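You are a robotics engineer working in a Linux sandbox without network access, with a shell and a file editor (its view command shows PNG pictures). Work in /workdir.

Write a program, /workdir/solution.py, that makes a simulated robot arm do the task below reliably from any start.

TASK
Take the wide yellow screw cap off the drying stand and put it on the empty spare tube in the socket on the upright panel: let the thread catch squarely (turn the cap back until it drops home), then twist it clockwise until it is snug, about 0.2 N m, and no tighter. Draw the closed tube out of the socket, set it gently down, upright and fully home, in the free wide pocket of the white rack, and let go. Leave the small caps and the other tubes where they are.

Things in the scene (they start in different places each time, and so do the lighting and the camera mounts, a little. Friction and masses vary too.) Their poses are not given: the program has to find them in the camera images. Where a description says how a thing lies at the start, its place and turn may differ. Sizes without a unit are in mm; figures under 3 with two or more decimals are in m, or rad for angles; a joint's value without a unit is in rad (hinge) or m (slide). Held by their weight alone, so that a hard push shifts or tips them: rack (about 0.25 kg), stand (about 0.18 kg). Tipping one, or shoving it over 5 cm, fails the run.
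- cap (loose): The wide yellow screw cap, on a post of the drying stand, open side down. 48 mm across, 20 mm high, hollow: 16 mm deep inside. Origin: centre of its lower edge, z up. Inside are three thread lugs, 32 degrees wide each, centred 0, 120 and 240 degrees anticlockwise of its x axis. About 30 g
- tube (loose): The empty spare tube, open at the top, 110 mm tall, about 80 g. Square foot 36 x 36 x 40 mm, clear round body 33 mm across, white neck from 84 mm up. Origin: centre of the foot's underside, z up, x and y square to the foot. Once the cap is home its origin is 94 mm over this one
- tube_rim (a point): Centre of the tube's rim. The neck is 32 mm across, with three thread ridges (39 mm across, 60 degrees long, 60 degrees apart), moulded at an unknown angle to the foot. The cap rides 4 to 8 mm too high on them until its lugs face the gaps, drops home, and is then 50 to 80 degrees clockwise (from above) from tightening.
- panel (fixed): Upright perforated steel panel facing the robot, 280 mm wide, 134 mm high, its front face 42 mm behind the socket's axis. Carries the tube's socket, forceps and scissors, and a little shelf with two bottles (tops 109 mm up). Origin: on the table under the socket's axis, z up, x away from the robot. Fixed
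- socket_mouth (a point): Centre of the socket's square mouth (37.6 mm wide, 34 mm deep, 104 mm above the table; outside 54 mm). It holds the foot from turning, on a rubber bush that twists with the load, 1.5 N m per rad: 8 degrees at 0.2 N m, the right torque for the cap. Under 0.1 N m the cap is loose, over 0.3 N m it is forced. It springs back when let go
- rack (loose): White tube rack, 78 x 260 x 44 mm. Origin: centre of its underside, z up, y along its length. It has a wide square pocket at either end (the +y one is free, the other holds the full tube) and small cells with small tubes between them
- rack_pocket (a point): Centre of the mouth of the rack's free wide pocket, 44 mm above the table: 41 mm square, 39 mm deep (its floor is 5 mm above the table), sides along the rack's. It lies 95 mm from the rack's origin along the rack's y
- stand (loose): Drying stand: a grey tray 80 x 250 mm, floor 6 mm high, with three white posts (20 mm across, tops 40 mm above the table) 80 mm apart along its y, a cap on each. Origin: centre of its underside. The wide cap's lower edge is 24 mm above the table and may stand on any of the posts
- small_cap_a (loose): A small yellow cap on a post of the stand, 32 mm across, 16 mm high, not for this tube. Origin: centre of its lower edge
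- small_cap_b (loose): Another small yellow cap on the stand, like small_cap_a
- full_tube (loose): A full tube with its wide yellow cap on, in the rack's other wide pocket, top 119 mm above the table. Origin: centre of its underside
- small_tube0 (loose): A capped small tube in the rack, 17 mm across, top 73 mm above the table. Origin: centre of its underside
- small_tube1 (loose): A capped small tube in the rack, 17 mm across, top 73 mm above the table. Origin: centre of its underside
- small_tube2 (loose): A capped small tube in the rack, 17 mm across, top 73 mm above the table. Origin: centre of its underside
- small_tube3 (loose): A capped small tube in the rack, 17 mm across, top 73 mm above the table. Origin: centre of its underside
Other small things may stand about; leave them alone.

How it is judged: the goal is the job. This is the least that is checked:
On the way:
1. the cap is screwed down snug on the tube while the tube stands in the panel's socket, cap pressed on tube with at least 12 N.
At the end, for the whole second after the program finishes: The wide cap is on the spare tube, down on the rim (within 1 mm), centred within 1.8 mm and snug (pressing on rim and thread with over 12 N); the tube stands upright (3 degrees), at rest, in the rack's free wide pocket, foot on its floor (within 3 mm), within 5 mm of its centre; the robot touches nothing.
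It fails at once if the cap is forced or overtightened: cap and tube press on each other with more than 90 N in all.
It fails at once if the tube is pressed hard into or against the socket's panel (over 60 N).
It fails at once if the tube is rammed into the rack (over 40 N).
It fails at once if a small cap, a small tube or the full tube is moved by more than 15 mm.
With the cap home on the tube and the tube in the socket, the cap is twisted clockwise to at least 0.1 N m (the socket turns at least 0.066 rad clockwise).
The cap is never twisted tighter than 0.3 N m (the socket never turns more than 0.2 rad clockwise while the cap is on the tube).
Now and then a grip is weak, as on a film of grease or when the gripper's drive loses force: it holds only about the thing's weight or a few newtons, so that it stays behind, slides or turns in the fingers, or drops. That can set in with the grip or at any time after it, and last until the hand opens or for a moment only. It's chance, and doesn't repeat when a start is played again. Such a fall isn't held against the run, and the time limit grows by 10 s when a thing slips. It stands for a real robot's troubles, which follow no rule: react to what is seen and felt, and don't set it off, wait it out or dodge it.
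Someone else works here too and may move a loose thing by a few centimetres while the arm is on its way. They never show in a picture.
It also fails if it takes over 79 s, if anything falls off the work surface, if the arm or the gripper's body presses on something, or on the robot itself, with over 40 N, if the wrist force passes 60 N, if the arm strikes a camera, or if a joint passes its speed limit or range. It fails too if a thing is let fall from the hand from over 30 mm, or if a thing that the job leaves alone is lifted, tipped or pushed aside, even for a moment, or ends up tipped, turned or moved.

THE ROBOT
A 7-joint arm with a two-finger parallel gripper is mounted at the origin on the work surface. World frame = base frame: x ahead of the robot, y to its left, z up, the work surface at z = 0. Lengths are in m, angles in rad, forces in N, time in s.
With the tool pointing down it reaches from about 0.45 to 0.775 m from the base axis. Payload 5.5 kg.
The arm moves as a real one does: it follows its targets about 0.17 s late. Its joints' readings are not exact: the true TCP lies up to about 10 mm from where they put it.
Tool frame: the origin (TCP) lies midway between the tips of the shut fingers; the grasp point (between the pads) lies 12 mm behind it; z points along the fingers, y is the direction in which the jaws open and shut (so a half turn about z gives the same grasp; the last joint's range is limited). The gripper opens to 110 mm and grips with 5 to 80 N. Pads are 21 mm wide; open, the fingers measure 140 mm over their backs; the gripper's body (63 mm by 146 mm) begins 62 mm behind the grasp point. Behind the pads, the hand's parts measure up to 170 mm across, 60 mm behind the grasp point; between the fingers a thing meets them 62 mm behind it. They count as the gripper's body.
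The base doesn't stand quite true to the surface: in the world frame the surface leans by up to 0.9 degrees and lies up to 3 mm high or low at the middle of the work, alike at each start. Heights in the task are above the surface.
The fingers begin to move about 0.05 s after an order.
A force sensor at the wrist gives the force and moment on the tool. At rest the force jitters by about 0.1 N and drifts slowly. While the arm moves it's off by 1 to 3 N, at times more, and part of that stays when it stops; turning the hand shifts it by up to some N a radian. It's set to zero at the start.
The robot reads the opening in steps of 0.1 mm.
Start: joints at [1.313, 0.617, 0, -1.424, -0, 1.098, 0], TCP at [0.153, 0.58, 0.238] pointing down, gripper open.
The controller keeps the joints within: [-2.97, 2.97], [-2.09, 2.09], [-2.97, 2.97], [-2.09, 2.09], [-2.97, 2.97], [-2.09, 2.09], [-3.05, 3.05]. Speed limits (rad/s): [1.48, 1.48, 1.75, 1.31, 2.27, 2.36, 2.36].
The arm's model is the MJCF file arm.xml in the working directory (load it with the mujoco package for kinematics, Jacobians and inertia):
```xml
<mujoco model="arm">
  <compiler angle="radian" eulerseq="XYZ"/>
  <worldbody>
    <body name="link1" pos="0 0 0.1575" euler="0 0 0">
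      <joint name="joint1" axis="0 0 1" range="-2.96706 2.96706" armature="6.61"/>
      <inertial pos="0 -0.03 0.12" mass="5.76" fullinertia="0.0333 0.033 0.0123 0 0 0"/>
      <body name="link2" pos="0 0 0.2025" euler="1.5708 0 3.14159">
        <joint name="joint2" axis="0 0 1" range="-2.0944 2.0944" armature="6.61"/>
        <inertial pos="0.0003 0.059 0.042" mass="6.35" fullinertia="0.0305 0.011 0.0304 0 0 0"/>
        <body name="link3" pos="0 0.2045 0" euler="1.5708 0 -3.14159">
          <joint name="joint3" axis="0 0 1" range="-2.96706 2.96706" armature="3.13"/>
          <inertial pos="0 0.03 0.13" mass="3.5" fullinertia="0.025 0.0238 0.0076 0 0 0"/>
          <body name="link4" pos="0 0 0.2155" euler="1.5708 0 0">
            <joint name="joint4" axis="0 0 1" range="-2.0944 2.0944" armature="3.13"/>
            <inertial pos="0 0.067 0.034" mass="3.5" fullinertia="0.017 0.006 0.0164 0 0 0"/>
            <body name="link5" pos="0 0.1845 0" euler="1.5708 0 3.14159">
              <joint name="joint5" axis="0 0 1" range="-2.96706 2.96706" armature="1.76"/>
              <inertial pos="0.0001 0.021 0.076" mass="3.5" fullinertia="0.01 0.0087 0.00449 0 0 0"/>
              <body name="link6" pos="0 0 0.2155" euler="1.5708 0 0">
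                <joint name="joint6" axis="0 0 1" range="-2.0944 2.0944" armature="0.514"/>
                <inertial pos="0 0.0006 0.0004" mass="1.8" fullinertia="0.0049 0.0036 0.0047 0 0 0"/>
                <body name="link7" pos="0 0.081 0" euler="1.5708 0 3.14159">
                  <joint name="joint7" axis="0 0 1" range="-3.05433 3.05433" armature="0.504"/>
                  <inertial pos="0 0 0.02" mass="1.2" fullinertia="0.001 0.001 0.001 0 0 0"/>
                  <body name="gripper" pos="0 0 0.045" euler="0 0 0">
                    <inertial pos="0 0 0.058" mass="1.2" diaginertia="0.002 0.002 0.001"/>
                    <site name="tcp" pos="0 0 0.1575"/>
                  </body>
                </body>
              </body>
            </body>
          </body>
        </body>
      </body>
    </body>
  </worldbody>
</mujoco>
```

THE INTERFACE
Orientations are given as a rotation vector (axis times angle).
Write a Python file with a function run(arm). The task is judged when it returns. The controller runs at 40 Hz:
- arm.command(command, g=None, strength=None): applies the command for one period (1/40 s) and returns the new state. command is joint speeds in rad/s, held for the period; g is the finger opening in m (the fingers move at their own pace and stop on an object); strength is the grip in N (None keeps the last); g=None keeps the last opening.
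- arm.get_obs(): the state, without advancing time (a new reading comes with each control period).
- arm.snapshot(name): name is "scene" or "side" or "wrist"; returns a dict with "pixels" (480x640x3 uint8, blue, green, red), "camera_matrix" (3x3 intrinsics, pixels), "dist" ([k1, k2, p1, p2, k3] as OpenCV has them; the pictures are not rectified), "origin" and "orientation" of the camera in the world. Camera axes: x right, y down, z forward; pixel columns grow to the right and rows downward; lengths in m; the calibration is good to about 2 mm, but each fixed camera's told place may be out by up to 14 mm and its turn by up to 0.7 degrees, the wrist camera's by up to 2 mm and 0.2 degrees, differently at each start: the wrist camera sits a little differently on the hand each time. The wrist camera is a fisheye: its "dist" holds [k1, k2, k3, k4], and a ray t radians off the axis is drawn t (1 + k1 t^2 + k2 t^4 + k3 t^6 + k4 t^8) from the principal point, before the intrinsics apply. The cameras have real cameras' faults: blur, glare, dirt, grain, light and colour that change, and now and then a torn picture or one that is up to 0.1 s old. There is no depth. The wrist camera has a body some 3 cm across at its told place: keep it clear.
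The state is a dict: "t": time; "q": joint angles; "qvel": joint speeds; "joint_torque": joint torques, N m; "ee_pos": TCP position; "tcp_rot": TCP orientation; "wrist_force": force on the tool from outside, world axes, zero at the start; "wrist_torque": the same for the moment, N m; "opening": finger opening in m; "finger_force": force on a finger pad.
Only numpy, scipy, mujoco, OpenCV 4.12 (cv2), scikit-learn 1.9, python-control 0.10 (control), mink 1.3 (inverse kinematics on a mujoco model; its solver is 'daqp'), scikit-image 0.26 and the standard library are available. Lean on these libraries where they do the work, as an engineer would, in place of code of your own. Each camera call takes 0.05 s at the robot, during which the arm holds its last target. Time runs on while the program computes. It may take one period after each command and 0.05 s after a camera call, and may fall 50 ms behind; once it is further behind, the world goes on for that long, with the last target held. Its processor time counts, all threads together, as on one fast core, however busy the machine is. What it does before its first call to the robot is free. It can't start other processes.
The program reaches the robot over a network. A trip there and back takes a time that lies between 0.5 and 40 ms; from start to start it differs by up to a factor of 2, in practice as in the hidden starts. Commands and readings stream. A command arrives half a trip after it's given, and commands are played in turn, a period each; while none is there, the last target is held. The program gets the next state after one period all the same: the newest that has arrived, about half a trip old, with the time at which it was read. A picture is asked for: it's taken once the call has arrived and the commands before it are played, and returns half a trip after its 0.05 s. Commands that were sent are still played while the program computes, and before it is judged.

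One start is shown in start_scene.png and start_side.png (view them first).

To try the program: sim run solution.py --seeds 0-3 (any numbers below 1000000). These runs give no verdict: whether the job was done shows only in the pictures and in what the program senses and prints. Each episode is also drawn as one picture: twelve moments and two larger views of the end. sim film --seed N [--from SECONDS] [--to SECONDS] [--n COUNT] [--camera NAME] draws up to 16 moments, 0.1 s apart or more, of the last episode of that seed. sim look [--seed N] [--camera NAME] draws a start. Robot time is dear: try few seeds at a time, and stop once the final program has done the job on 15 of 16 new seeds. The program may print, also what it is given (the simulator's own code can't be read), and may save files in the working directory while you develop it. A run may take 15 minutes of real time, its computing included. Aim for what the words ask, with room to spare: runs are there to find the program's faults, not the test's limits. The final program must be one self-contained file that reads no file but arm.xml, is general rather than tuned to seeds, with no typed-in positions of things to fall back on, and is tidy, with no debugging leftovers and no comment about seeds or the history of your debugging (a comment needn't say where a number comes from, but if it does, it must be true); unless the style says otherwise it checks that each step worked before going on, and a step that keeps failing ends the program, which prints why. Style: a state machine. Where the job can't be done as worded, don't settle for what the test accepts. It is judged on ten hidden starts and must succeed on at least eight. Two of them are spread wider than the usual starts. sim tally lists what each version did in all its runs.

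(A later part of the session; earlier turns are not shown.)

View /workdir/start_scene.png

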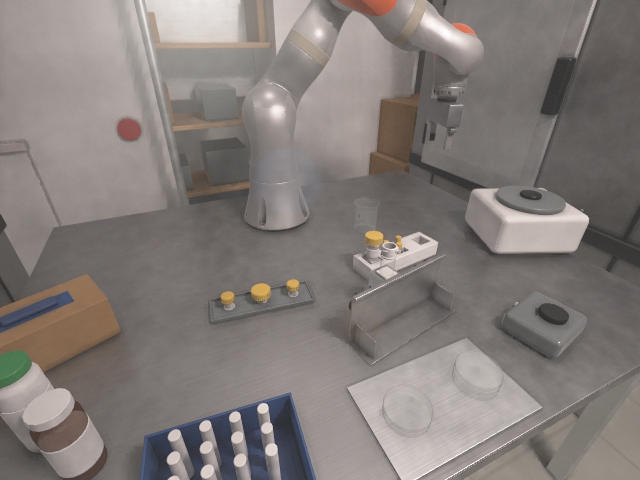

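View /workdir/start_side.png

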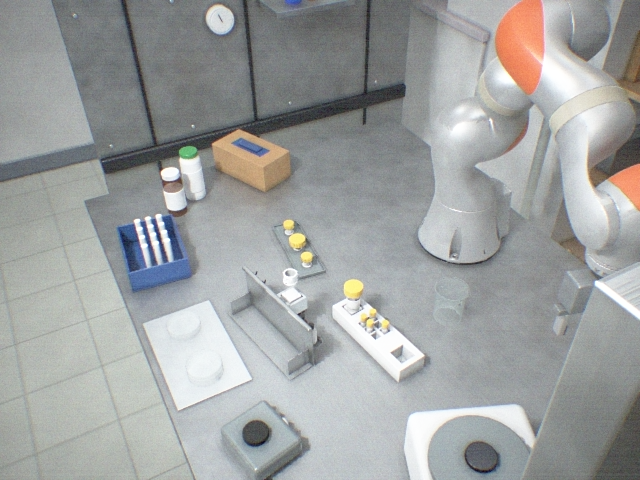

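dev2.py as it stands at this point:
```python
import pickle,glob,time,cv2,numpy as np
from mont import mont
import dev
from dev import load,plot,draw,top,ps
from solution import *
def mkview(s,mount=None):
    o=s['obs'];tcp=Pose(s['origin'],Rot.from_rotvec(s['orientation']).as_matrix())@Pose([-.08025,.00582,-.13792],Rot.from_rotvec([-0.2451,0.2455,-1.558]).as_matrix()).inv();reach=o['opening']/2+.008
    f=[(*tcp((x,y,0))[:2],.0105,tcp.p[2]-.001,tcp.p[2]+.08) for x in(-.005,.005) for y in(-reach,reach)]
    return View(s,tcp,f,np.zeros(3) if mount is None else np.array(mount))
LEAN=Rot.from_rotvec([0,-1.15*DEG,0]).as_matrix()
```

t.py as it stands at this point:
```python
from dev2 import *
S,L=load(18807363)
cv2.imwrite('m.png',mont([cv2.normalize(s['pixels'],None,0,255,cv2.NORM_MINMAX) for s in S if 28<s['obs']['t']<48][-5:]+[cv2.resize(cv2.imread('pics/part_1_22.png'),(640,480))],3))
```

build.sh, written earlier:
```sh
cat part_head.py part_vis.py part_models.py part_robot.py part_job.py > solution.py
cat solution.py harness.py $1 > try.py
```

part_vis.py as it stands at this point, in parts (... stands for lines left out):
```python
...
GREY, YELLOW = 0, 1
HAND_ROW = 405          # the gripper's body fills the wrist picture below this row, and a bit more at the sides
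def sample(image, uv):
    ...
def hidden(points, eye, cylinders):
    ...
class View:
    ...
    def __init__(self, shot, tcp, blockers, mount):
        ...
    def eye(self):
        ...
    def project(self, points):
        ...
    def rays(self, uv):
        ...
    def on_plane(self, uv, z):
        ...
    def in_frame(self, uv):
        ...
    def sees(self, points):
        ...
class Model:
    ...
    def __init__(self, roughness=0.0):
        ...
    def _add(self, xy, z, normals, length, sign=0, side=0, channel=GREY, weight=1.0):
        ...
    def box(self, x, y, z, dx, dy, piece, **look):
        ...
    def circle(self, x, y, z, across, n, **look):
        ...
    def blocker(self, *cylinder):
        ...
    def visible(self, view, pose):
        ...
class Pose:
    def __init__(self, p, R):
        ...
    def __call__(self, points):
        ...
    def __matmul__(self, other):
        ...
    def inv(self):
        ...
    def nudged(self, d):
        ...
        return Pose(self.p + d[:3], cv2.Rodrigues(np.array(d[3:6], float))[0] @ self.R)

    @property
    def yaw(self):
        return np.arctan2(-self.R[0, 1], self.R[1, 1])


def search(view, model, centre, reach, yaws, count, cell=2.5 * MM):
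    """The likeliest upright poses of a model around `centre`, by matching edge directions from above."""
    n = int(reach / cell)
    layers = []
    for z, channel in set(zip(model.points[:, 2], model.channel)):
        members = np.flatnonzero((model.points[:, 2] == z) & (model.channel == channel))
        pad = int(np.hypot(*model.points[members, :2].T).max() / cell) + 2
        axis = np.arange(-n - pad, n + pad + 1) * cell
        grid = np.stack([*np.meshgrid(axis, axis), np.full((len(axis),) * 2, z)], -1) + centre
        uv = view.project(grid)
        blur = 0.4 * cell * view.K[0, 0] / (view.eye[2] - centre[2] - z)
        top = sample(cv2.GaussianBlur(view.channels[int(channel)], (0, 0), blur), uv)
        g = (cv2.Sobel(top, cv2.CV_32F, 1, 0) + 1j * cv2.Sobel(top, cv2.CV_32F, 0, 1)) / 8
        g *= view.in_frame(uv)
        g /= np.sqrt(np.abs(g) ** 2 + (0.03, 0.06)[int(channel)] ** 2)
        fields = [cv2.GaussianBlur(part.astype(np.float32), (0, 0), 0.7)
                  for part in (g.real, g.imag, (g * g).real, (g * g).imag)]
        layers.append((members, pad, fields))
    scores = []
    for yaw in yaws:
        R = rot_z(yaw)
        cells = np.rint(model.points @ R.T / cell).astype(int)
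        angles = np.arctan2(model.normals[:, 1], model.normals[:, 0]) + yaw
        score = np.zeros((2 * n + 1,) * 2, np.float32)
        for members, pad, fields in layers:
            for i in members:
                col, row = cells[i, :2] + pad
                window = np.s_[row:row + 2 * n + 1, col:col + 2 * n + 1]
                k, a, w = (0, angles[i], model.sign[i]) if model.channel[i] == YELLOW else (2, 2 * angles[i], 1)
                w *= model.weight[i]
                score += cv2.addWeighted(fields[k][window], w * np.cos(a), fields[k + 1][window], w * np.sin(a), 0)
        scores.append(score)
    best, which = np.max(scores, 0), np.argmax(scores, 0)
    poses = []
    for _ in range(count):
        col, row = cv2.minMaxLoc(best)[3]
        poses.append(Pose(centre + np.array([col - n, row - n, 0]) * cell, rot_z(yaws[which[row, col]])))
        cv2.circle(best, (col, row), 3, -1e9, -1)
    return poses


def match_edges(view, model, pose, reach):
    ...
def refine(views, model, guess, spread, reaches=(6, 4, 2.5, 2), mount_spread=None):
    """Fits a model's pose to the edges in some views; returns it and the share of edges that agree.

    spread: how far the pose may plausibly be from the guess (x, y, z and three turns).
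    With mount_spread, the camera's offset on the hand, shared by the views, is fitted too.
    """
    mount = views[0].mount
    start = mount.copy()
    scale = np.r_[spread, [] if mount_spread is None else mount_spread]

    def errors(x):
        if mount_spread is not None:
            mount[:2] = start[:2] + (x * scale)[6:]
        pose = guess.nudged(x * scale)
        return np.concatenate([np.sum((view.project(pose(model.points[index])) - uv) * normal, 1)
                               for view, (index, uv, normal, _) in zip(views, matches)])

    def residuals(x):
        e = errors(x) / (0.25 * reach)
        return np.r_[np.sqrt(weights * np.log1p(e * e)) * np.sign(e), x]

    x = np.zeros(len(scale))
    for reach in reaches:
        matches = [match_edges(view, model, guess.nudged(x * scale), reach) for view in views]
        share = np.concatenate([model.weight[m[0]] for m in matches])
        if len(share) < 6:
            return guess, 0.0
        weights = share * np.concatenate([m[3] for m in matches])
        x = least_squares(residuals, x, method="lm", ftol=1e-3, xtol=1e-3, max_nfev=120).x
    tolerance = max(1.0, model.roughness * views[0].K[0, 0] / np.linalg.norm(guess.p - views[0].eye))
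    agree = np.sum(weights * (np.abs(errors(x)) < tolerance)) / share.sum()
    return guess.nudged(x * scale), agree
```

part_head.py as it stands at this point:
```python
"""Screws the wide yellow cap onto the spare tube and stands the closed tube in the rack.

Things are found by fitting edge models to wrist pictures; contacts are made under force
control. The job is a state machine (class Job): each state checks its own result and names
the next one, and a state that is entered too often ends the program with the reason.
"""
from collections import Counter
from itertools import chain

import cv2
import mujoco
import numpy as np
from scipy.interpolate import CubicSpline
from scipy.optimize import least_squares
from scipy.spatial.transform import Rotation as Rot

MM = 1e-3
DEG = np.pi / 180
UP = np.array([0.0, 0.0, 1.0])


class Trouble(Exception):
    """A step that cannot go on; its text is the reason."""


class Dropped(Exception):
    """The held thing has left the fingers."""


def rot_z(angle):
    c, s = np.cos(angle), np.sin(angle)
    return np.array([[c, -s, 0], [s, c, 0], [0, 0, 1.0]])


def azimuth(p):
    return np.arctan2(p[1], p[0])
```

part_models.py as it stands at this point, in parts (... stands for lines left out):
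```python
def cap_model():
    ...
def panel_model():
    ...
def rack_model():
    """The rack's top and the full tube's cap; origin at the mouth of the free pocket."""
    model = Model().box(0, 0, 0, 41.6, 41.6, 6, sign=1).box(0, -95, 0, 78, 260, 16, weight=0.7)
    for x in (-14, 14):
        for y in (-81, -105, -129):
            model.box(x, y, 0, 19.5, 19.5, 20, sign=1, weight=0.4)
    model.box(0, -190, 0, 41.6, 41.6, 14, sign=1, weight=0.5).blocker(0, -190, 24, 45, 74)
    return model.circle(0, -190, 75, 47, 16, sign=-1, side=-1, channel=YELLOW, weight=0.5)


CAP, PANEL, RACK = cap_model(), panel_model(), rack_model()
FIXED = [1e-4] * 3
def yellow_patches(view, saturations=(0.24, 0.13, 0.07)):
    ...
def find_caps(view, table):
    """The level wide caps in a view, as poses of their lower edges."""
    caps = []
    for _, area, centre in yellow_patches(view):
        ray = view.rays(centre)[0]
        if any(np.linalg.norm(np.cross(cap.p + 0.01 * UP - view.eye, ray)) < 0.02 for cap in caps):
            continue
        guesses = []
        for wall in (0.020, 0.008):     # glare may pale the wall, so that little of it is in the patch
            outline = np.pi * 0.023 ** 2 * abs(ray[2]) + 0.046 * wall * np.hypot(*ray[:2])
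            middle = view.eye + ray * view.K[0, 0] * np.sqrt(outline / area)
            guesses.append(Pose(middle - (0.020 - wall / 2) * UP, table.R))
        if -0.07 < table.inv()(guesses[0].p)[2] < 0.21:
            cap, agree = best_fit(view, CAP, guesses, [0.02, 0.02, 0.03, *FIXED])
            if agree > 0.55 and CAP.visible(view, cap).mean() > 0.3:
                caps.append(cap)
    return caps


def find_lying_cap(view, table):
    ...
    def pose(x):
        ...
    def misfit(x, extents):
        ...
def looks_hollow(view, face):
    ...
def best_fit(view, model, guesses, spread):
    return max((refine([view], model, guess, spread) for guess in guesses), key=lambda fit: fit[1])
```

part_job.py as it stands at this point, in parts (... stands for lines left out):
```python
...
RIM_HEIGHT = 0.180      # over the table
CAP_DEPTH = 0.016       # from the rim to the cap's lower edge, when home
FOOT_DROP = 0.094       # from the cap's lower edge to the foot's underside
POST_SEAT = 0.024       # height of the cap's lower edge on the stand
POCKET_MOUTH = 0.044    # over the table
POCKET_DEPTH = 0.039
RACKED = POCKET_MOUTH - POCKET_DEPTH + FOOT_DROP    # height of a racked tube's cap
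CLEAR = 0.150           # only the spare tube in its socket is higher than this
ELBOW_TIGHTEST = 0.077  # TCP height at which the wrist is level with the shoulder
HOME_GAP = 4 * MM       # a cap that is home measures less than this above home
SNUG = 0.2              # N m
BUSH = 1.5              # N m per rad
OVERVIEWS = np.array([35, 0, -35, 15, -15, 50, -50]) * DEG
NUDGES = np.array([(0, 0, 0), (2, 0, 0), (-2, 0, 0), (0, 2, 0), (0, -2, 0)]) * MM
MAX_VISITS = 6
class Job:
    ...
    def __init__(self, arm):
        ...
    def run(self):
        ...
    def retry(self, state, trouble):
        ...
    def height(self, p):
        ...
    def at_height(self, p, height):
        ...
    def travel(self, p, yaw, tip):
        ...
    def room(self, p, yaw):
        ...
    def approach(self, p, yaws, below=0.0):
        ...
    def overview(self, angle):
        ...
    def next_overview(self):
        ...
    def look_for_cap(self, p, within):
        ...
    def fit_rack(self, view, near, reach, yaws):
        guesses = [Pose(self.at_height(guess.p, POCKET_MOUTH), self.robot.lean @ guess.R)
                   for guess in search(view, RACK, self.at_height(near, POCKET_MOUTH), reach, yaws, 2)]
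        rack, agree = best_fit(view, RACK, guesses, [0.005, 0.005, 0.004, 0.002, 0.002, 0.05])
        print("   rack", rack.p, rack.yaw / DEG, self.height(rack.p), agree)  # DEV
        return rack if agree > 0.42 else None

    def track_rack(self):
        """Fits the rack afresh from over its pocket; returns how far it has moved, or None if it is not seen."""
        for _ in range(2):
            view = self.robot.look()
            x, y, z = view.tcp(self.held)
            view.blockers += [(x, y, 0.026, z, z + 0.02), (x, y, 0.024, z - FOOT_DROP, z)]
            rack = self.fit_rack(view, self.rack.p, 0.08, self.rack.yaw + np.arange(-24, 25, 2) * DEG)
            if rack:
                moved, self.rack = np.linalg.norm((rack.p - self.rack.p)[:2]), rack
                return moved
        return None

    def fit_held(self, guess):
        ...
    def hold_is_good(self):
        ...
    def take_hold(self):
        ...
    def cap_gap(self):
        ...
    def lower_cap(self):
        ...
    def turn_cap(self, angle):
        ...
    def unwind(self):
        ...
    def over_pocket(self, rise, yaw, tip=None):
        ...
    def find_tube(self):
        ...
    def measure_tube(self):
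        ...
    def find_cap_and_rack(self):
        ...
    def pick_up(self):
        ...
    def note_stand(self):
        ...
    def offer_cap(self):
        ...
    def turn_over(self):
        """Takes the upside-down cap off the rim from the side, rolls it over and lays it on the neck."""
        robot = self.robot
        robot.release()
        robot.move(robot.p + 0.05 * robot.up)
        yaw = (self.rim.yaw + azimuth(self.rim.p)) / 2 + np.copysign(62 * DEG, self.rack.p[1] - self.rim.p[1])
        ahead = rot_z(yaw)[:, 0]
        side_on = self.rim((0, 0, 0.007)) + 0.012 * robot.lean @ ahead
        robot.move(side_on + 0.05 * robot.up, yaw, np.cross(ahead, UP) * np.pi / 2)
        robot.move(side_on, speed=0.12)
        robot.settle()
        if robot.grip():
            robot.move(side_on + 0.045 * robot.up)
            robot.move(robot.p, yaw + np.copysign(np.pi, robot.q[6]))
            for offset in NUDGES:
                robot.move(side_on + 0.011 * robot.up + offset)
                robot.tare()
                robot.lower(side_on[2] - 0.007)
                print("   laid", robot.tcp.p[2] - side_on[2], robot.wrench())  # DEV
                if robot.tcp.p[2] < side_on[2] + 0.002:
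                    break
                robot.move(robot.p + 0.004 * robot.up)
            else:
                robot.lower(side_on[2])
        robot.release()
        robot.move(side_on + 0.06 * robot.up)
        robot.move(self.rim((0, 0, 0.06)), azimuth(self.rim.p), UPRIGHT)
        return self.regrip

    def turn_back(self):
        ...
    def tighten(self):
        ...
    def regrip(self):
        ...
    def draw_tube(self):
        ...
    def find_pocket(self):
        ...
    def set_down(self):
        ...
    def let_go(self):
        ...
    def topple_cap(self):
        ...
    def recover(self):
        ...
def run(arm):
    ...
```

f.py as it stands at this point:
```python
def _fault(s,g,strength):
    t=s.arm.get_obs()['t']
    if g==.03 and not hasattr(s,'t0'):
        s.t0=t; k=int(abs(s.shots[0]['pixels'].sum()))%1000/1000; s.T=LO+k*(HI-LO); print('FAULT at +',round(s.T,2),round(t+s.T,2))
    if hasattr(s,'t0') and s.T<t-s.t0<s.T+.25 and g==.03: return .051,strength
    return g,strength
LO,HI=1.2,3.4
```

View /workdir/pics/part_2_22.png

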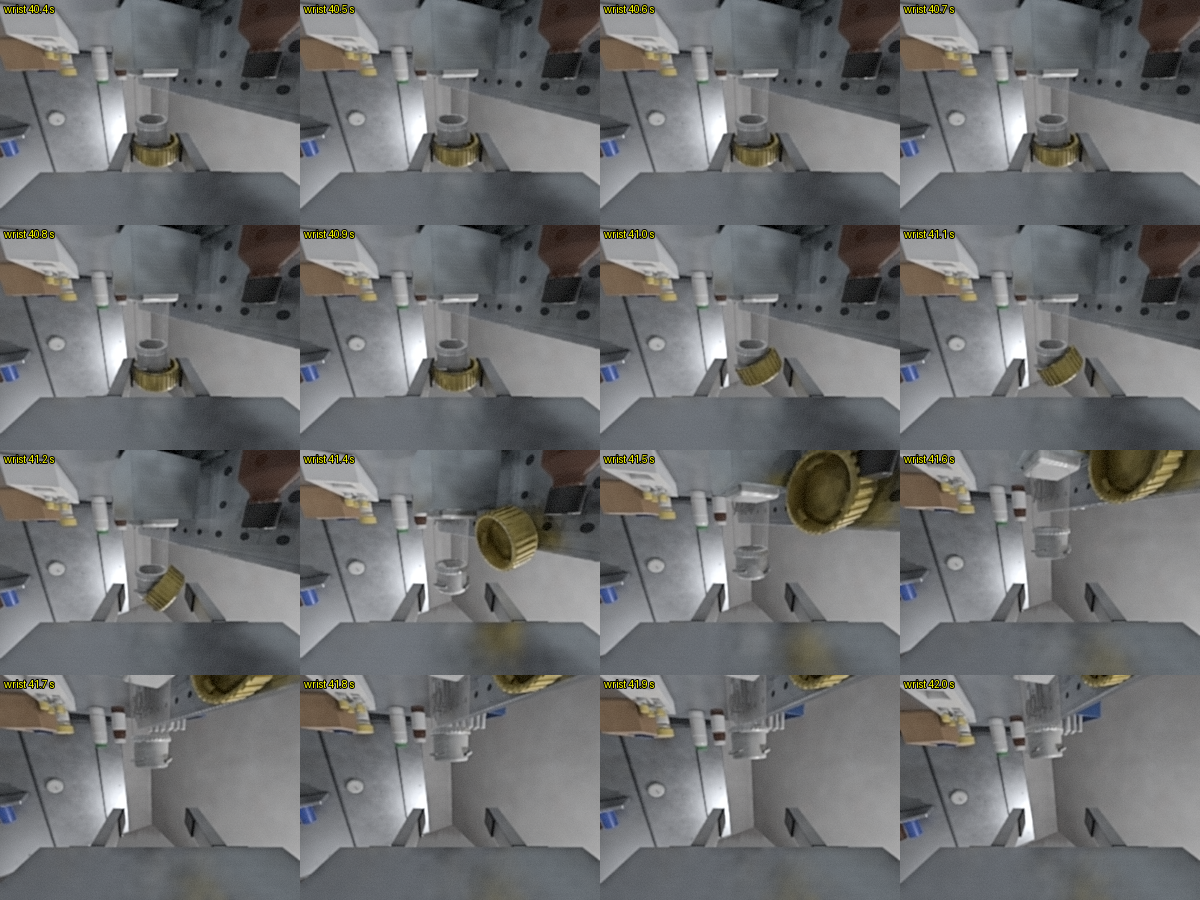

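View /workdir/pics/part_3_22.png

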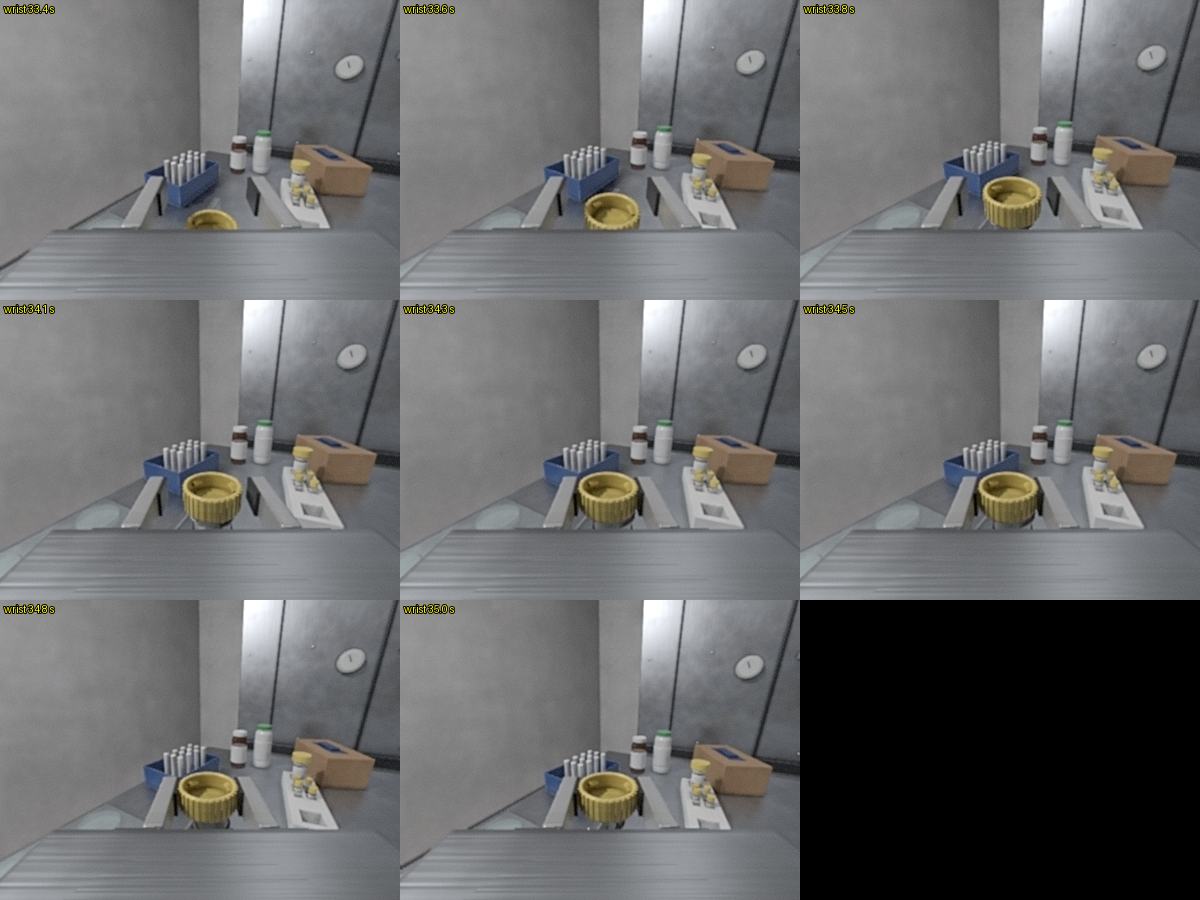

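```bash
cd /workdir; python - <<'E'
def sub(s,a,b,n=1):
    assert s.count(a)>=1,a
    return s.replace(a,b)
s=open('part_vis.py').read()
s=sub(s,'''returns it and the share of edges that agree.
''','''returns a Fit.
''')
s=sub(s,"            return guess, 0.0","            return Fit(guess, 0.0, 0.0)")
s=sub(s,"""    agree = np.sum(weights * (np.abs(errors(x)) < tolerance)) / share.sum()
    return guess.nudged(x * scale), agree""","""    support = np.sum(weights * (np.abs(errors(x)) < tolerance))
    return Fit(guess.nudged(x * scale), support / share.sum(), support)""")
s=sub(s,"def search(",'''class Fit(NamedTuple):
    pose: Pose
    agree: float        # the share of the visible model edges that were found in the picture
    support: float      # their total weight


def search(''')
open('part_vis.py','w').write(s)
s=open('part_head.py').read(); s=sub(s,"from itertools import chain\n","from itertools import chain\nfrom typing import NamedTuple\n"); open('part_head.py','w').write(s)
s=open('part_models.py').read()
s=sub(s,"key=lambda fit: fit[1])","key=lambda fit: fit.support)"); s=sub(s,"cap, agree = best_fit","cap, agree, _ = best_fit")
s=sub(s,"41.6, 41.6, 6, sign=1)","41.6, 41.6, 6, sign=1, weight=1.5)")
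s=sub(s,"19.5, 19.5, 20, sign=1, weight=0.4)","19.5, 19.5, 10, sign=1, weight=0.3)")
open('part_models.py','w').write(s)
s=open('part_job.py').read()
import re
s=re.sub(r"(\w+), agree = (refine|best_fit)",r"\1, agree, _ = \2",s)
s=sub(s,"reach, yaws, 2)]","reach, yaws, 3)] + [self.rack] * bool(self.rack)")
s=sub(s,"""        side_on = self.rim((0, 0, 0.007)) + 0.012 * robot.lean @ ahead
        robot.move(side_on + 0.05 * robot.up, yaw, np.cross(ahead, UP) * np.pi / 2)
        robot.move(side_on, speed=0.12)
        robot.settle()
        if robot.grip():
""","""        to_tcp = robot.lean @ (0.012 * ahead + 0.007 * UP)
        robot.move(self.rim.p + to_tcp + 0.05 * robot.up, yaw, np.cross(ahead, UP) * np.pi / 2)
        robot.move(self.rim.p + to_tcp + 0.005 * robot.up)
        cap = self.look_for_cap(self.rim.p, 0.015)      # the arm's errors are different in this posture
        side_on = (cap or self.rim).p + to_tcp
        print("   side on", cap and cap.p - self.rim.p)  # DEV
        robot.move(side_on)
        robot.settle()
        if cap and robot.grip():
""")
s=sub(s,"side_on[2] + 0.002:","side_on[2] + 0.001:")
open('part_job.py','w').write(s)
E
sh build.sh f.py; cat > t.py <<'E'
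from dev2 import *
for f in sorted(glob.glob('d/r*.pkl')):
    S,L=pickle.load(open(f,'rb')); out=[];lt=0
    for s in S:
        o=s['obs']
        if not(.044<o['opening']<.05 and np.abs(o['qvel']).max()<.02 and abs(azimuth(o['ee_pos']))>.2 and (.14<o['ee_pos'][2]<.165 or .24<o['ee_pos'][2]<.255) and o['t']>max(24,lt+.3)): continue
        lt=o['t']
        v=mkview(s); x,y,z=v.tcp((0,0,.001)); v.blockers+=[(x,y,.026,z,z+.02),(x,y,.024,z-.094,z)]
        G=search(v,RACK,np.array([x,y,.045]),.08,np.arange(-24,25,2)*DEG,4)
        F=sorted([refine([v],RACK,Pose(g.p,LEAN@g.R),[.005,.005,.004,.002,.002,.05]) for g in G],key=lambda f:-f.support)
        rival=max([k.support for k in F if np.linalg.norm(k.pose.p-F[0].pose.p)>.004],default=0)
        out.append('z%d d%.0f a%.2f r%.2f'%(z*1e3,np.hypot(*(F[0].pose.p[:2]-(x,y)))*1e3,F[0].agree,rival/F[0].support))
    if out: print(f[3:-4],' | '.join(out[:5]))
E
python t.py
```

```text
17323766 z242 d4 a0.98 r0.61 | z149 d2 a0.58 r0.79
17323767 z245 d4 a0.89 r0.56 | z146 d3 a0.81 r0.86
17323770 z245 d5 a0.79 r0.56 | z146 d2 a0.63 r0.73
17323772 z243 d4 a0.84 r0.49 | z147 d3 a0.59 r0.75
17468602 z243 d6 a0.81 r0.66 | z149 d4 a0.66 r0.63
17468610 z243 d4 a0.79 r0.52 | z146 d4 a0.55 r0.69
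17505258 z250 d6 a0.84 r0.45 | z152 d3 a0.58 r0.73
17535698 z246 d4 a0.78 r0.45 | z152 d2 a0.59 r0.69
17849682 z246 d4 a0.83 r0.59 | z154 d2 a0.73 r0.70
17849701 z249 d3 a0.87 r0.40 | z158 d2 a0.81 r0.57
17849731 z244 d7 a0.83 r0.60 | z150 d5 a0.68 r0.67
17849738 z245 d6 a0.82 r0.61 | z153 d4 a0.72 r0.77
17910008 z244 d4 a0.82 r0.68 | z152 d2 a0.70 r0.47
17913254 z245 d5 a0.88 r0.74 | z155 d5 a0.61 r0.61
17925389 z247 d3 a0.86 r0.71 | z157 d2 a0.75 r0.64
18289031 z245 d4 a0.86 r0.65 | z155 d2 a0.77 r0.63
18289034 z243 d3 a0.79 r0.63 | z155 d1 a0.70 r0.58
18289077 z244 d4 a0.84 r0.66 | z152 d2 a0.67 r0.72
18397579 z163 d4 a0.82 r0.69
18397893 z246 d4 a0.88 r0.54 | z154 d3 a0.79 r0.63
18807509 z245 d4 a0.82 r0.62 | z150 d3 a0.61 r0.82
18807535 z244 d5 a0.84 r0.76 | z154 d2 a0.63 r0.57 | z244 d23 a0.89 r0.59 | z246 d4 a0.88 r0.72 | z155 d2 a0.64 r0.54
18807881 z246 d7 a0.72 r0.44 | z152 d4 a0.80 r0.69
```

```bash
cd /workdir; sed -i 's/(x, y, 0.024, z - FOOT_DROP, z)/(x, y, 0.027, z - FOOT_DROP, z)/' part_job.py; sh build.sh f.py; F="grep -v -e ^.......rack -e ^.......panel -e ^.......rim -e find_tube -e measure_t -e ^.......cap -e ^.......held"; sim run try.py --seeds 20,22,26,27 | $F
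cat > f2.py <<'E'
_cmd=_Proxy.command
def _c(s,c,g=None,strength=None):
    t=s.arm.get_obs()['t']
    if g==.03 and not hasattr(s,'t0'):
        s.t0=t; k=int(abs(s.shots[0]['pixels'].sum()))%1000/1000; s.T=6+k*8; s.over=False; print('FAULT at +',round(s.T,2),round(t+s.T,2))
    on=hasattr(s,'t0') and t-s.t0>s.T and not s.over
    if on and g!=.03: s.over=True; on=False
    o=_cmd(s,c,.0486 if on else g,strength)
    return dict(o,finger_force=40.) if on else o
_Proxy.command=_c
E
sh build.sh f2.py; sim run try.py --seeds 28-31 | $F
```

```text
seed 20: ran (41.82 s, 1.23 s of it while the program computed)
  peaks (forces smoothed over 0.04 s; joint_speed as a share of its limit): {'wrist_N': 11.82, 'joint_speed': 0.75}
  printed:
    LOG d/r19023875.pkl
      8.1 s  find_cap_and_rack
      8.1 s  pick_up
    FAULT at + 2.35 15.07
             the grip on the cap is weak
     13.2 s  recover
       seen [0.4109 0.2503 0.0149] 0.013070891435075963
     15.0 s  pick_up
     19.8 s  offer_cap
       gap -0.00011404554201465897 [-0.5513 -0.0053  3.9244 -0.0732  0.0916  0.0056]
     25.4 s  turn_back
     25.4 s  tighten
             0.206 N m after 91 degrees
       gap -0.00010078204913769456 [-0.253  -1.5472  2.3151 -0.4659  0.0578  0.2089]
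     29.6 s  draw_tube
     31.1 s  find_pocket
     32.9 s  set_down
       floor 0.0009997815075369343 [-0.632   0.4912  2.6514  0.0682  0.0998 -0.002 ]
     39.1 s  let_go
       final [-0.0005  0.0025 -0.    ]
     40.4 s  done
seed 22: ran (68.99 s, 1.62 s of it while the program computed)
  peaks (forces smoothed over 0.04 s; joint_speed as a share of its limit): {'wrist_N': 11.73, 'joint_speed': 0.79}
  printed:
    LOG d/r19023379.pkl
      8.2 s  find_cap_and_rack
     10.1 s  find_cap_and_rack
     10.1 s  pick_up
    FAULT at + 1.46 17.35
     17.0 s  offer_cap
             the fingers have closed on nothing
     17.7 s  recover
       seen [0.4333 0.4314 0.0005] 0.0025292881887242083
     19.1 s  pick_up
     25.3 s  offer_cap
       gap 0.017096562926091557 [-0.5585 -0.1436  4.2605 -0.0983  0.109  -0.0044]
             the cap is upside down
     29.3 s  turn_over
       side on [-0.0024 -0.0031 -0.0043]
       laid -0.007121240827716452 [ 0.3871  0.0747  0.2838 -0.0136 -0.0007  0.0063]
     44.0 s  regrip
             the grip on the cap is weak
     47.5 s  regrip
       gap -0.0007753948147089552 [-0.8157 -0.0068  3.6383  0.0021  0.1485 -0.006 ]
     51.0 s  turn_back
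     51.0 s  tighten
             0.207 N m after 93 degrees
       gap -0.0007128845023442049 [-1.1087 -0.7319  2.0018 -0.1887  0.1761  0.2059]
     55.1 s  draw_tube
     56.7 s  find_pocket
     59.4 s  set_down
       floor -0.0015759688826550572 [-0.2986  0.6052  3.5246  0.1285  0.1255  0.0137]
     66.2 s  let_go
       final [ 0.0004  0.0012 -0.0009]
     67.5 s  done
seed 26: ran (65.16 s, 1.4 s of it while the program computed)
  peaks (forces smoothed over 0.04 s; joint_speed as a share of its limit): {'wrist_N': 8.87, 'joint_speed': 0.75}
  printed:
    LOG d/r19023723.pkl
      8.2 s  find_cap_and_rack
      8.2 s  pick_up
    FAULT at + 1.62 14.67
     14.2 s  offer_cap
             the fingers have closed on nothing
     15.0 s  recover
       seen [0.4475 0.3899 0.0172] 0.01746521798481563
     16.4 s  pick_up
       hold [-2.5982  0.2408  0.    ] 0.8424380534041263
       hold [-2.5972  0.2282  0.    ] 0.8409435745562931
       slid [ 0.674  -0.0006  6.0883] 0.8672392941619317
             the grip on the cap is weak
     22.9 s  recover
       seen [0.4478 0.3898 0.0175] 0.01773785794375911
     24.9 s  pick_up
     30.9 s  offer_cap
       gap 0.0038277072639964008 [-0.0672  0.2241 -0.1655 -0.0038  0.0016 -0.0098]
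             the cap is not held squarely
     36.5 s  regrip
             the grip on the cap is weak
     40.7 s  regrip
       gap 0.0036601466425672836 [-0.5596 -0.1308  3.2626 -0.0376  0.1131 -0.005 ]
     44.2 s  turn_back
       drop 0.0079758704091734 0.0007561083991869024 87.49999999999993
     49.3 s  tighten
             0.199 N m after 75 degrees
       gap 0.0007243507958841783 [ 1.099  -0.9188  2.3357 -0.2469 -0.1173  0.2004]
     53.0 s  draw_tube
     54.5 s  find_pocket
     56.0 s  set_down
       floor 0.00023539446548168086 [ 0.4966  1.0352  3.4666  0.0913 -0.029   0.0132]
     62.4 s  let_go
       final [0.0015 0.001  0.0009]
     63.7 s  done
seed 27: ran (20.05 s, 0.72 s of it while the program computed)
  peaks (forces smoothed over 0.04 s; joint_speed as a share of its limit): {'wrist_N': 5.18, 'joint_speed': 0.75}
  printed:
    LOG d/r19023805.pkl
      8.2 s  find_cap_and_rack
      8.2 s  pick_up
    FAULT at + 2.89 15.37
     13.6 s  offer_cap
             the fingers have closed on nothing
     15.7 s  recover
       seen [ 0.258   0.1524 -0.0064] -0.003954821316343266
     18.7 s  pick_up
    Giving up in pick_up: [ 0.258  0.152 -0.006] is out of reach
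seed 20 drawn, picture: /workdir/pics/film_47_20.png
seed 22 drawn, picture: /workdir/pics/film_47_22.png
seed 26 drawn, picture: /workdir/pics/film_47_26.png
seed 27 drawn, picture: /workdir/pics/film_47_27.png
4 run
seed 28: ran (52.53 s, 1.71 s of it while the program computed)
  peaks (forces smoothed over 0.04 s; joint_speed as a share of its limit): {'wrist_N': 12.54, 'joint_speed': 0.75}
  printed:
    LOG d/r19139888.pkl
      8.2 s  find_cap_and_rack
     10.3 s  find_cap_and_rack
             the cap or the rack is not to be seen
     12.6 s  find_cap_and_rack
     12.6 s  pick_up
    FAULT at + 6.52 24.05
     18.6 s  offer_cap
       gap 0.0064731696195322284 [-0.4527 -0.378   3.5142 -0.0995  0.153   0.0021]
     23.4 s  turn_back
       drop 0.006858087606097135 -0.0007232347620305737 24.99999999999998
     26.0 s  tighten
             the fingers turn without the cap getting tight
     29.1 s  regrip
       gap -0.002016290834376294 [ 0.095  -0.8251  0.0849 -0.1578 -0.0013 -0.0165]
     33.4 s  turn_back
     33.4 s  tighten
             the fingers turn without the cap getting tight
     34.3 s  regrip
       gap -0.002016190015529308 [-0.8287  0.1109  3.5239 -0.0105  0.1907  0.0014]
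     37.7 s  turn_back
     37.7 s  tighten
             0.210 N m after 14 degrees
       gap -0.0019989818447819566 [ 0.2044 -1.3667  2.7789 -0.307  -0.1     0.2171]
     39.6 s  draw_tube
     41.1 s  find_pocket
     43.1 s  set_down
       floor -0.0013735066929017603 [-0.0133 -0.352   3.3725 -0.081  -0.0206  0.0055]
     49.8 s  let_go
       final [0.0014 0.0005 0.0004]
     51.1 s  done
seed 29: ran (53.64 s, 2.07 s of it while the program computed)
  peaks (forces smoothed over 0.04 s; joint_speed as a share of its limit): {'wrist_N': 10.98, 'joint_speed': 0.75}
  printed:
    LOG d/r19139822.pkl
             the close views of the tube do not agree
             the close views of the tube do not agree
     21.6 s  find_cap_and_rack
     21.6 s  pick_up
    FAULT at + 11.28 37.55
     27.4 s  offer_cap
       gap 0.006451897705573528 [ 0.2087  0.1015  0.3046 -0.0393  0.0297 -0.0071]
     32.1 s  turn_back
       drop 0.006433466129130495 0.004236576732984597 0.6249999999999993
       drop 0.004226557555894336 -0.002946420637327498 1.2499999999999987
     34.5 s  tighten
             0.204 N m after 66 degrees
       gap -0.0027276251714259264 [-1.1123 -2.0347  1.8614 -0.3832  0.3533  0.2046]
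     38.0 s  draw_tube
     39.6 s  find_pocket
     41.6 s  set_down
             the rack has moved
     43.0 s  find_pocket
             the rack has moved
     44.6 s  find_pocket
     45.6 s  set_down
             the rack has moved
     46.7 s  find_pocket
             the rack has moved
     48.3 s  find_pocket
     49.5 s  set_down
             the rack has moved
     50.6 s  find_pocket
             the rack has moved
     52.2 s  find_pocket
    Giving up in find_pocket: it keeps failing; the last trouble was that the rack has moved
seed 30: ran (51.02 s, 0.95 s of it while the program computed)
  peaks (forces smoothed over 0.04 s; joint_speed as a share of its limit): {'wrist_N': 13.26, 'joint_speed': 0.75}
  printed:
    LOG d/r19139928.pkl
      8.2 s  find_cap_and_rack
      8.2 s  pick_up
    FAULT at + 13.86 26.6
             the fingers have closed on nothing
     13.7 s  recover
       seen [0.4411 0.3729 0.0222] 0.018595482513466835
     15.5 s  pick_up
     21.5 s  offer_cap
       gap 0.003264163403330687 [ 0.2844  0.1923  0.6195 -0.0078  0.0055  0.0112]
             the cap is not held squarely
     27.1 s  regrip
       gap 0.0024771254456142106 [-0.7356 -0.0206  3.9253  0.0329  0.164  -0.0053]
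     30.4 s  turn_back
       drop 0.005245673028529406 -0.002077162368148363 62.49999999999994
     34.5 s  tighten
             0.200 N m after 74 degrees
       gap -0.00203338032166292 [-0.5202 -0.1317  2.4283  0.0352  0.092   0.2014]
     38.1 s  draw_tube
     39.6 s  find_pocket
     41.2 s  set_down
       floor -0.002139154505666735 [-0.4566  0.3226  3.2491  0.0819  0.1084  0.0048]
     48.2 s  let_go
       final [-0.0004  0.0008 -0.0019]
     49.5 s  done
seed 31: ran (50.03 s, 1.23 s of it while the program computed)
  peaks (forces smoothed over 0.04 s; joint_speed as a share of its limit): {'wrist_N': 13.01, 'joint_speed': 0.75}
  printed:
    LOG d/r19139658.pkl
      8.2 s  find_cap_and_rack
      8.2 s  pick_up
    FAULT at + 10.93 24.33
     14.6 s  offer_cap
       gap 0.003051152444450098 [-0.5546 -0.064   3.7303  0.0199  0.1882 -0.0094]
     19.9 s  turn_back
       drop 0.00562532514245068 -0.0016250440900484227 61.87499999999994
     24.0 s  tighten
             the fingers turn without the cap getting tight
     26.8 s  regrip
       gap -0.0005533468439461176 [-0.7126 -0.5763  3.7413 -0.1317  0.1449  0.0016]
     30.6 s  turn_back
     30.6 s  tighten
             0.206 N m after 11 degrees
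       gap -0.0005553538780162307 [-0.1113 -1.0729  2.7842 -0.3351  0.0386  0.21  ]
     32.5 s  draw_tube
     34.0 s  find_pocket
     36.2 s  set_down
       floor 0.0360458064901405 [-0.6989 -0.692   3.7992 -0.1145  0.1053  0.0089]
       side [-0.0178 -0.0098  0.    ]
             the foot catches on the pocket's edge
     40.6 s  set_down
       floor -0.003331543278448146 [-0.3947 -0.5928  3.9527 -0.1014  0.0954  0.007 ]
     47.4 s  let_go
       final [ 0.0013 -0.001  -0.0044]
     48.6 s  done
seed 28 drawn, picture: /workdir/pics/film_51_28.png
seed 29 drawn, picture: /workdir/pics/film_51_29.png
seed 30 drawn, picture: /workdir/pics/film_51_30.png
seed 31 drawn, picture: /workdir/pics/film_51_31.png
4 run
```

```bash
cd /workdir; cat > t.py <<'E'
from dev2 import *
for n,a,b in [(19023875,12.7,13.3),(19023379,45.8,47.6),(19023723,21.5,23),(19023723,38.8,40.8),(19139928,12.7,13.8),(19139888,32.9,34.3)]:
    print(n,[(round(o['t'],2),round(o['opening']*1e3,1),round(o['finger_force']),round(o['wrist_force'][2],1),round(o['ee_pos'][2]*1e3,1)) for c,g,o in load(n)[1] if a<o['t']<b][::3])
S,L=load(19139822); ims=[]
ims=[s['pixels'] for s in S[1:5]]+[min(S,key=lambda s:abs(s['obs']['t']-t))['pixels'] for t in (41.4,42.8,44.4)]
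S,L=load(19139658);ims+=[min(S,key=lambda s:abs(s['obs']['t']-t))['pixels'] for t in (37.4,39.7)]
cv2.imwrite('m.png',mont([cv2.normalize(i,None,0,255,cv2.NORM_MINMAX) for i in ims],3))
E
python t.py | sed 's/np.float64//g'
```

View /workdir/m.png

```text
19023875 [(12.72, 72.0, 0, (-0.1), (24.5)), (12.79, 68.9, 0, (-0.1), (24.5)), (12.87, 47.8, 40, (-0.3), (24.5)), (12.94, 47.7, 40, (-0.1), (24.4)), (13.02, 47.7, 40, (-0.2), (24.4)), (13.09, 47.9, 21, (0.6), (24.5)), (13.17, 48.1, 17, (0.5), (24.5))]
19023379 [(45.83, 72.0, 0, (0.7), (192.3)), (45.9, 72.0, 0, (0.0), (184.6)), (45.98, 72.0, 0, (-0.7), (177.1)), (46.05, 72.0, 0, (-1.0), (171.3)), (46.12, 72.0, 0, (-0.3), (168.0)), (46.2, 72.0, 0, (0.3), (166.6)), (46.27, 72.0, 0, (0.1), (166.0)), (46.35, 72.0, 0, (0.3), (165.7)), (46.42, 72.0, 0, (0.5), (165.6)), (46.5, 72.0, 0, (0.4), (165.6)), (46.58, 62.8, 0, (0.5), (165.6)), (46.65, 47.7, 40, (0.3), (165.6)), (46.73, 47.7, 40, (0.3), (165.6)), (46.8, 47.7, 40, (0.4), (165.6)), (46.88, 47.7, 40, (0.4), (165.6)), (47.0, 47.7, 40, (0.5), (165.6)), (47.08, 47.7, 40, (2.5), (165.5)), (47.15, 47.7, 40, (8.0), (165.4)), (47.23, 47.7, 40, (6.5), (165.5)), (47.3, 47.7, 40, (5.8), (165.5)), (47.38, 47.7, 40, (5.5), (165.5)), (47.45, 47.9, 4, (0.6), (165.4)), (47.58, 47.9, 2, (0.8), (165.4))]
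19023723 [(21.52, 47.1, 40, (0.2), (33.6)), (21.6, 47.1, 40, (0.2), (33.6)), (21.68, 47.1, 40, (0.2), (33.6)), (21.8, 47.8, 4, (-0.0), (33.6)), (21.88, 47.9, 2, (-1.2), (33.8)), (21.95, 47.8, 2, (-1.7), (36.5)), (22.02, 46.4, 40, (0.5), (42.7)), (22.1, 46.4, 40, (0.7), (48.5)), (22.18, 46.4, 40, (0.1), (51.5)), (22.25, 46.4, 40, (-0.0), (52.8)), (22.32, 46.4, 40, (-0.2), (53.2)), (22.71, 46.4, 40, (-0.3), (53.6)), (22.78, 46.4, 40, (0.6), (53.2)), (22.86, 46.4, 40, (0.7), (50.8)), (22.93, 46.4, 40, (-1.8), (46.8))]
19023723 [(38.81, 72.0, 0, (-0.1), (172.2)), (38.88, 72.0, 0, (-0.0), (172.1)), (38.96, 68.9, 0, (-0.1), (172.1)), (39.03, 47.6, 40, (0.1), (172.1)), (39.11, 47.6, 40, (-0.0), (172.1)), (39.18, 47.6, 40, (0.0), (172.1)), (39.26, 47.9, 8, (-0.0), (172.1)), (39.33, 47.9, 5, (-0.1), (172.1)), (39.46, 47.9, 5, (-0.0), (172.1)), (39.53, 47.9, 5, (0.3), (171.9)), (39.61, 47.9, 5, (0.2), (171.5)), (39.68, 47.9, 5, (0.3), (171.0)), (39.76, 47.9, 5, (0.2), (170.4)), (39.83, 47.9, 5, (0.3), (169.8)), (39.91, 47.9, 5, (0.1), (169.2)), (39.98, 47.9, 5, (0.5), (168.6)), (40.06, 47.9, 5, (0.3), (168.0)), (40.13, 47.9, 5, (0.4), (167.4)), (40.21, 47.9, 5, (0.3), (166.8)), (40.28, 47.9, 5, (0.2), (166.2)), (40.36, 47.9, 5, (0.1), (165.6)), (40.43, 47.9, 5, (0.3), (165.0)), (40.51, 47.9, 5, (0.3), (164.4)), (40.58, 47.9, 5, (0.3), (163.8)), (40.66, 47.9, 5, (0.4), (163.2)), (40.73, 47.9, 5, (0.6), (162.6))]
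19139928 [(12.72, 72.0, 0, (-0.2), (23.0)), (12.79, 72.0, 0, (-0.2), (23.0)), (12.87, 55.0, 0, (-0.1), (23.0)), (12.94, 47.6, 40, (0.1), (23.0)), (13.02, 47.6, 40, (0.1), (23.0)), (13.09, 47.6, 40, (0.2), (23.0)), (13.17, 47.6, 40, (0.1), (23.0)), (13.3, 47.7, 22, (-0.3), (23.0)), (13.38, 47.9, 4, (-2.5), (23.6)), (13.45, 47.9, 3, (-1.2), (27.6)), (13.53, 47.9, 3, (0.7), (34.3)), (13.6, 47.6, 3, (0.3), (39.1)), (13.68, 42.9, 1, (1.1), (41.4)), (13.75, 32.7, 0, (-0.1), (42.3))]
19139888 [(32.91, 47.7, 40, (2.0), (165.3)), (32.98, 47.7, 40, (8.3), (165.2)), (33.06, 47.7, 40, (7.1), (165.2)), (33.13, 47.7, 40, (5.7), (165.2)), (33.21, 47.7, 40, (5.2), (165.2)), (33.28, 47.7, 40, (5.0), (165.3)), (33.36, 47.6, 40, (0.3), (165.3)), (33.48, 47.9, 2, (0.6), (165.2)), (33.56, 47.9, 2, (0.9), (165.0)), (33.63, 47.9, 2, (0.4), (164.6)), (33.71, 47.9, 2, (0.6), (164.0)), (33.78, 47.9, 2, (0.4), (163.5)), (33.86, 47.9, 2, (0.2), (162.9)), (33.93, 47.6, 40, (14.0), (162.5)), (34.01, 47.6, 40, (10.5), (162.6)), (34.08, 47.6, 40, (7.7), (162.7)), (34.16, 47.6, 40, (6.6), (162.7)), (34.23, 47.6, 40, (6.2), (162.7))]
```

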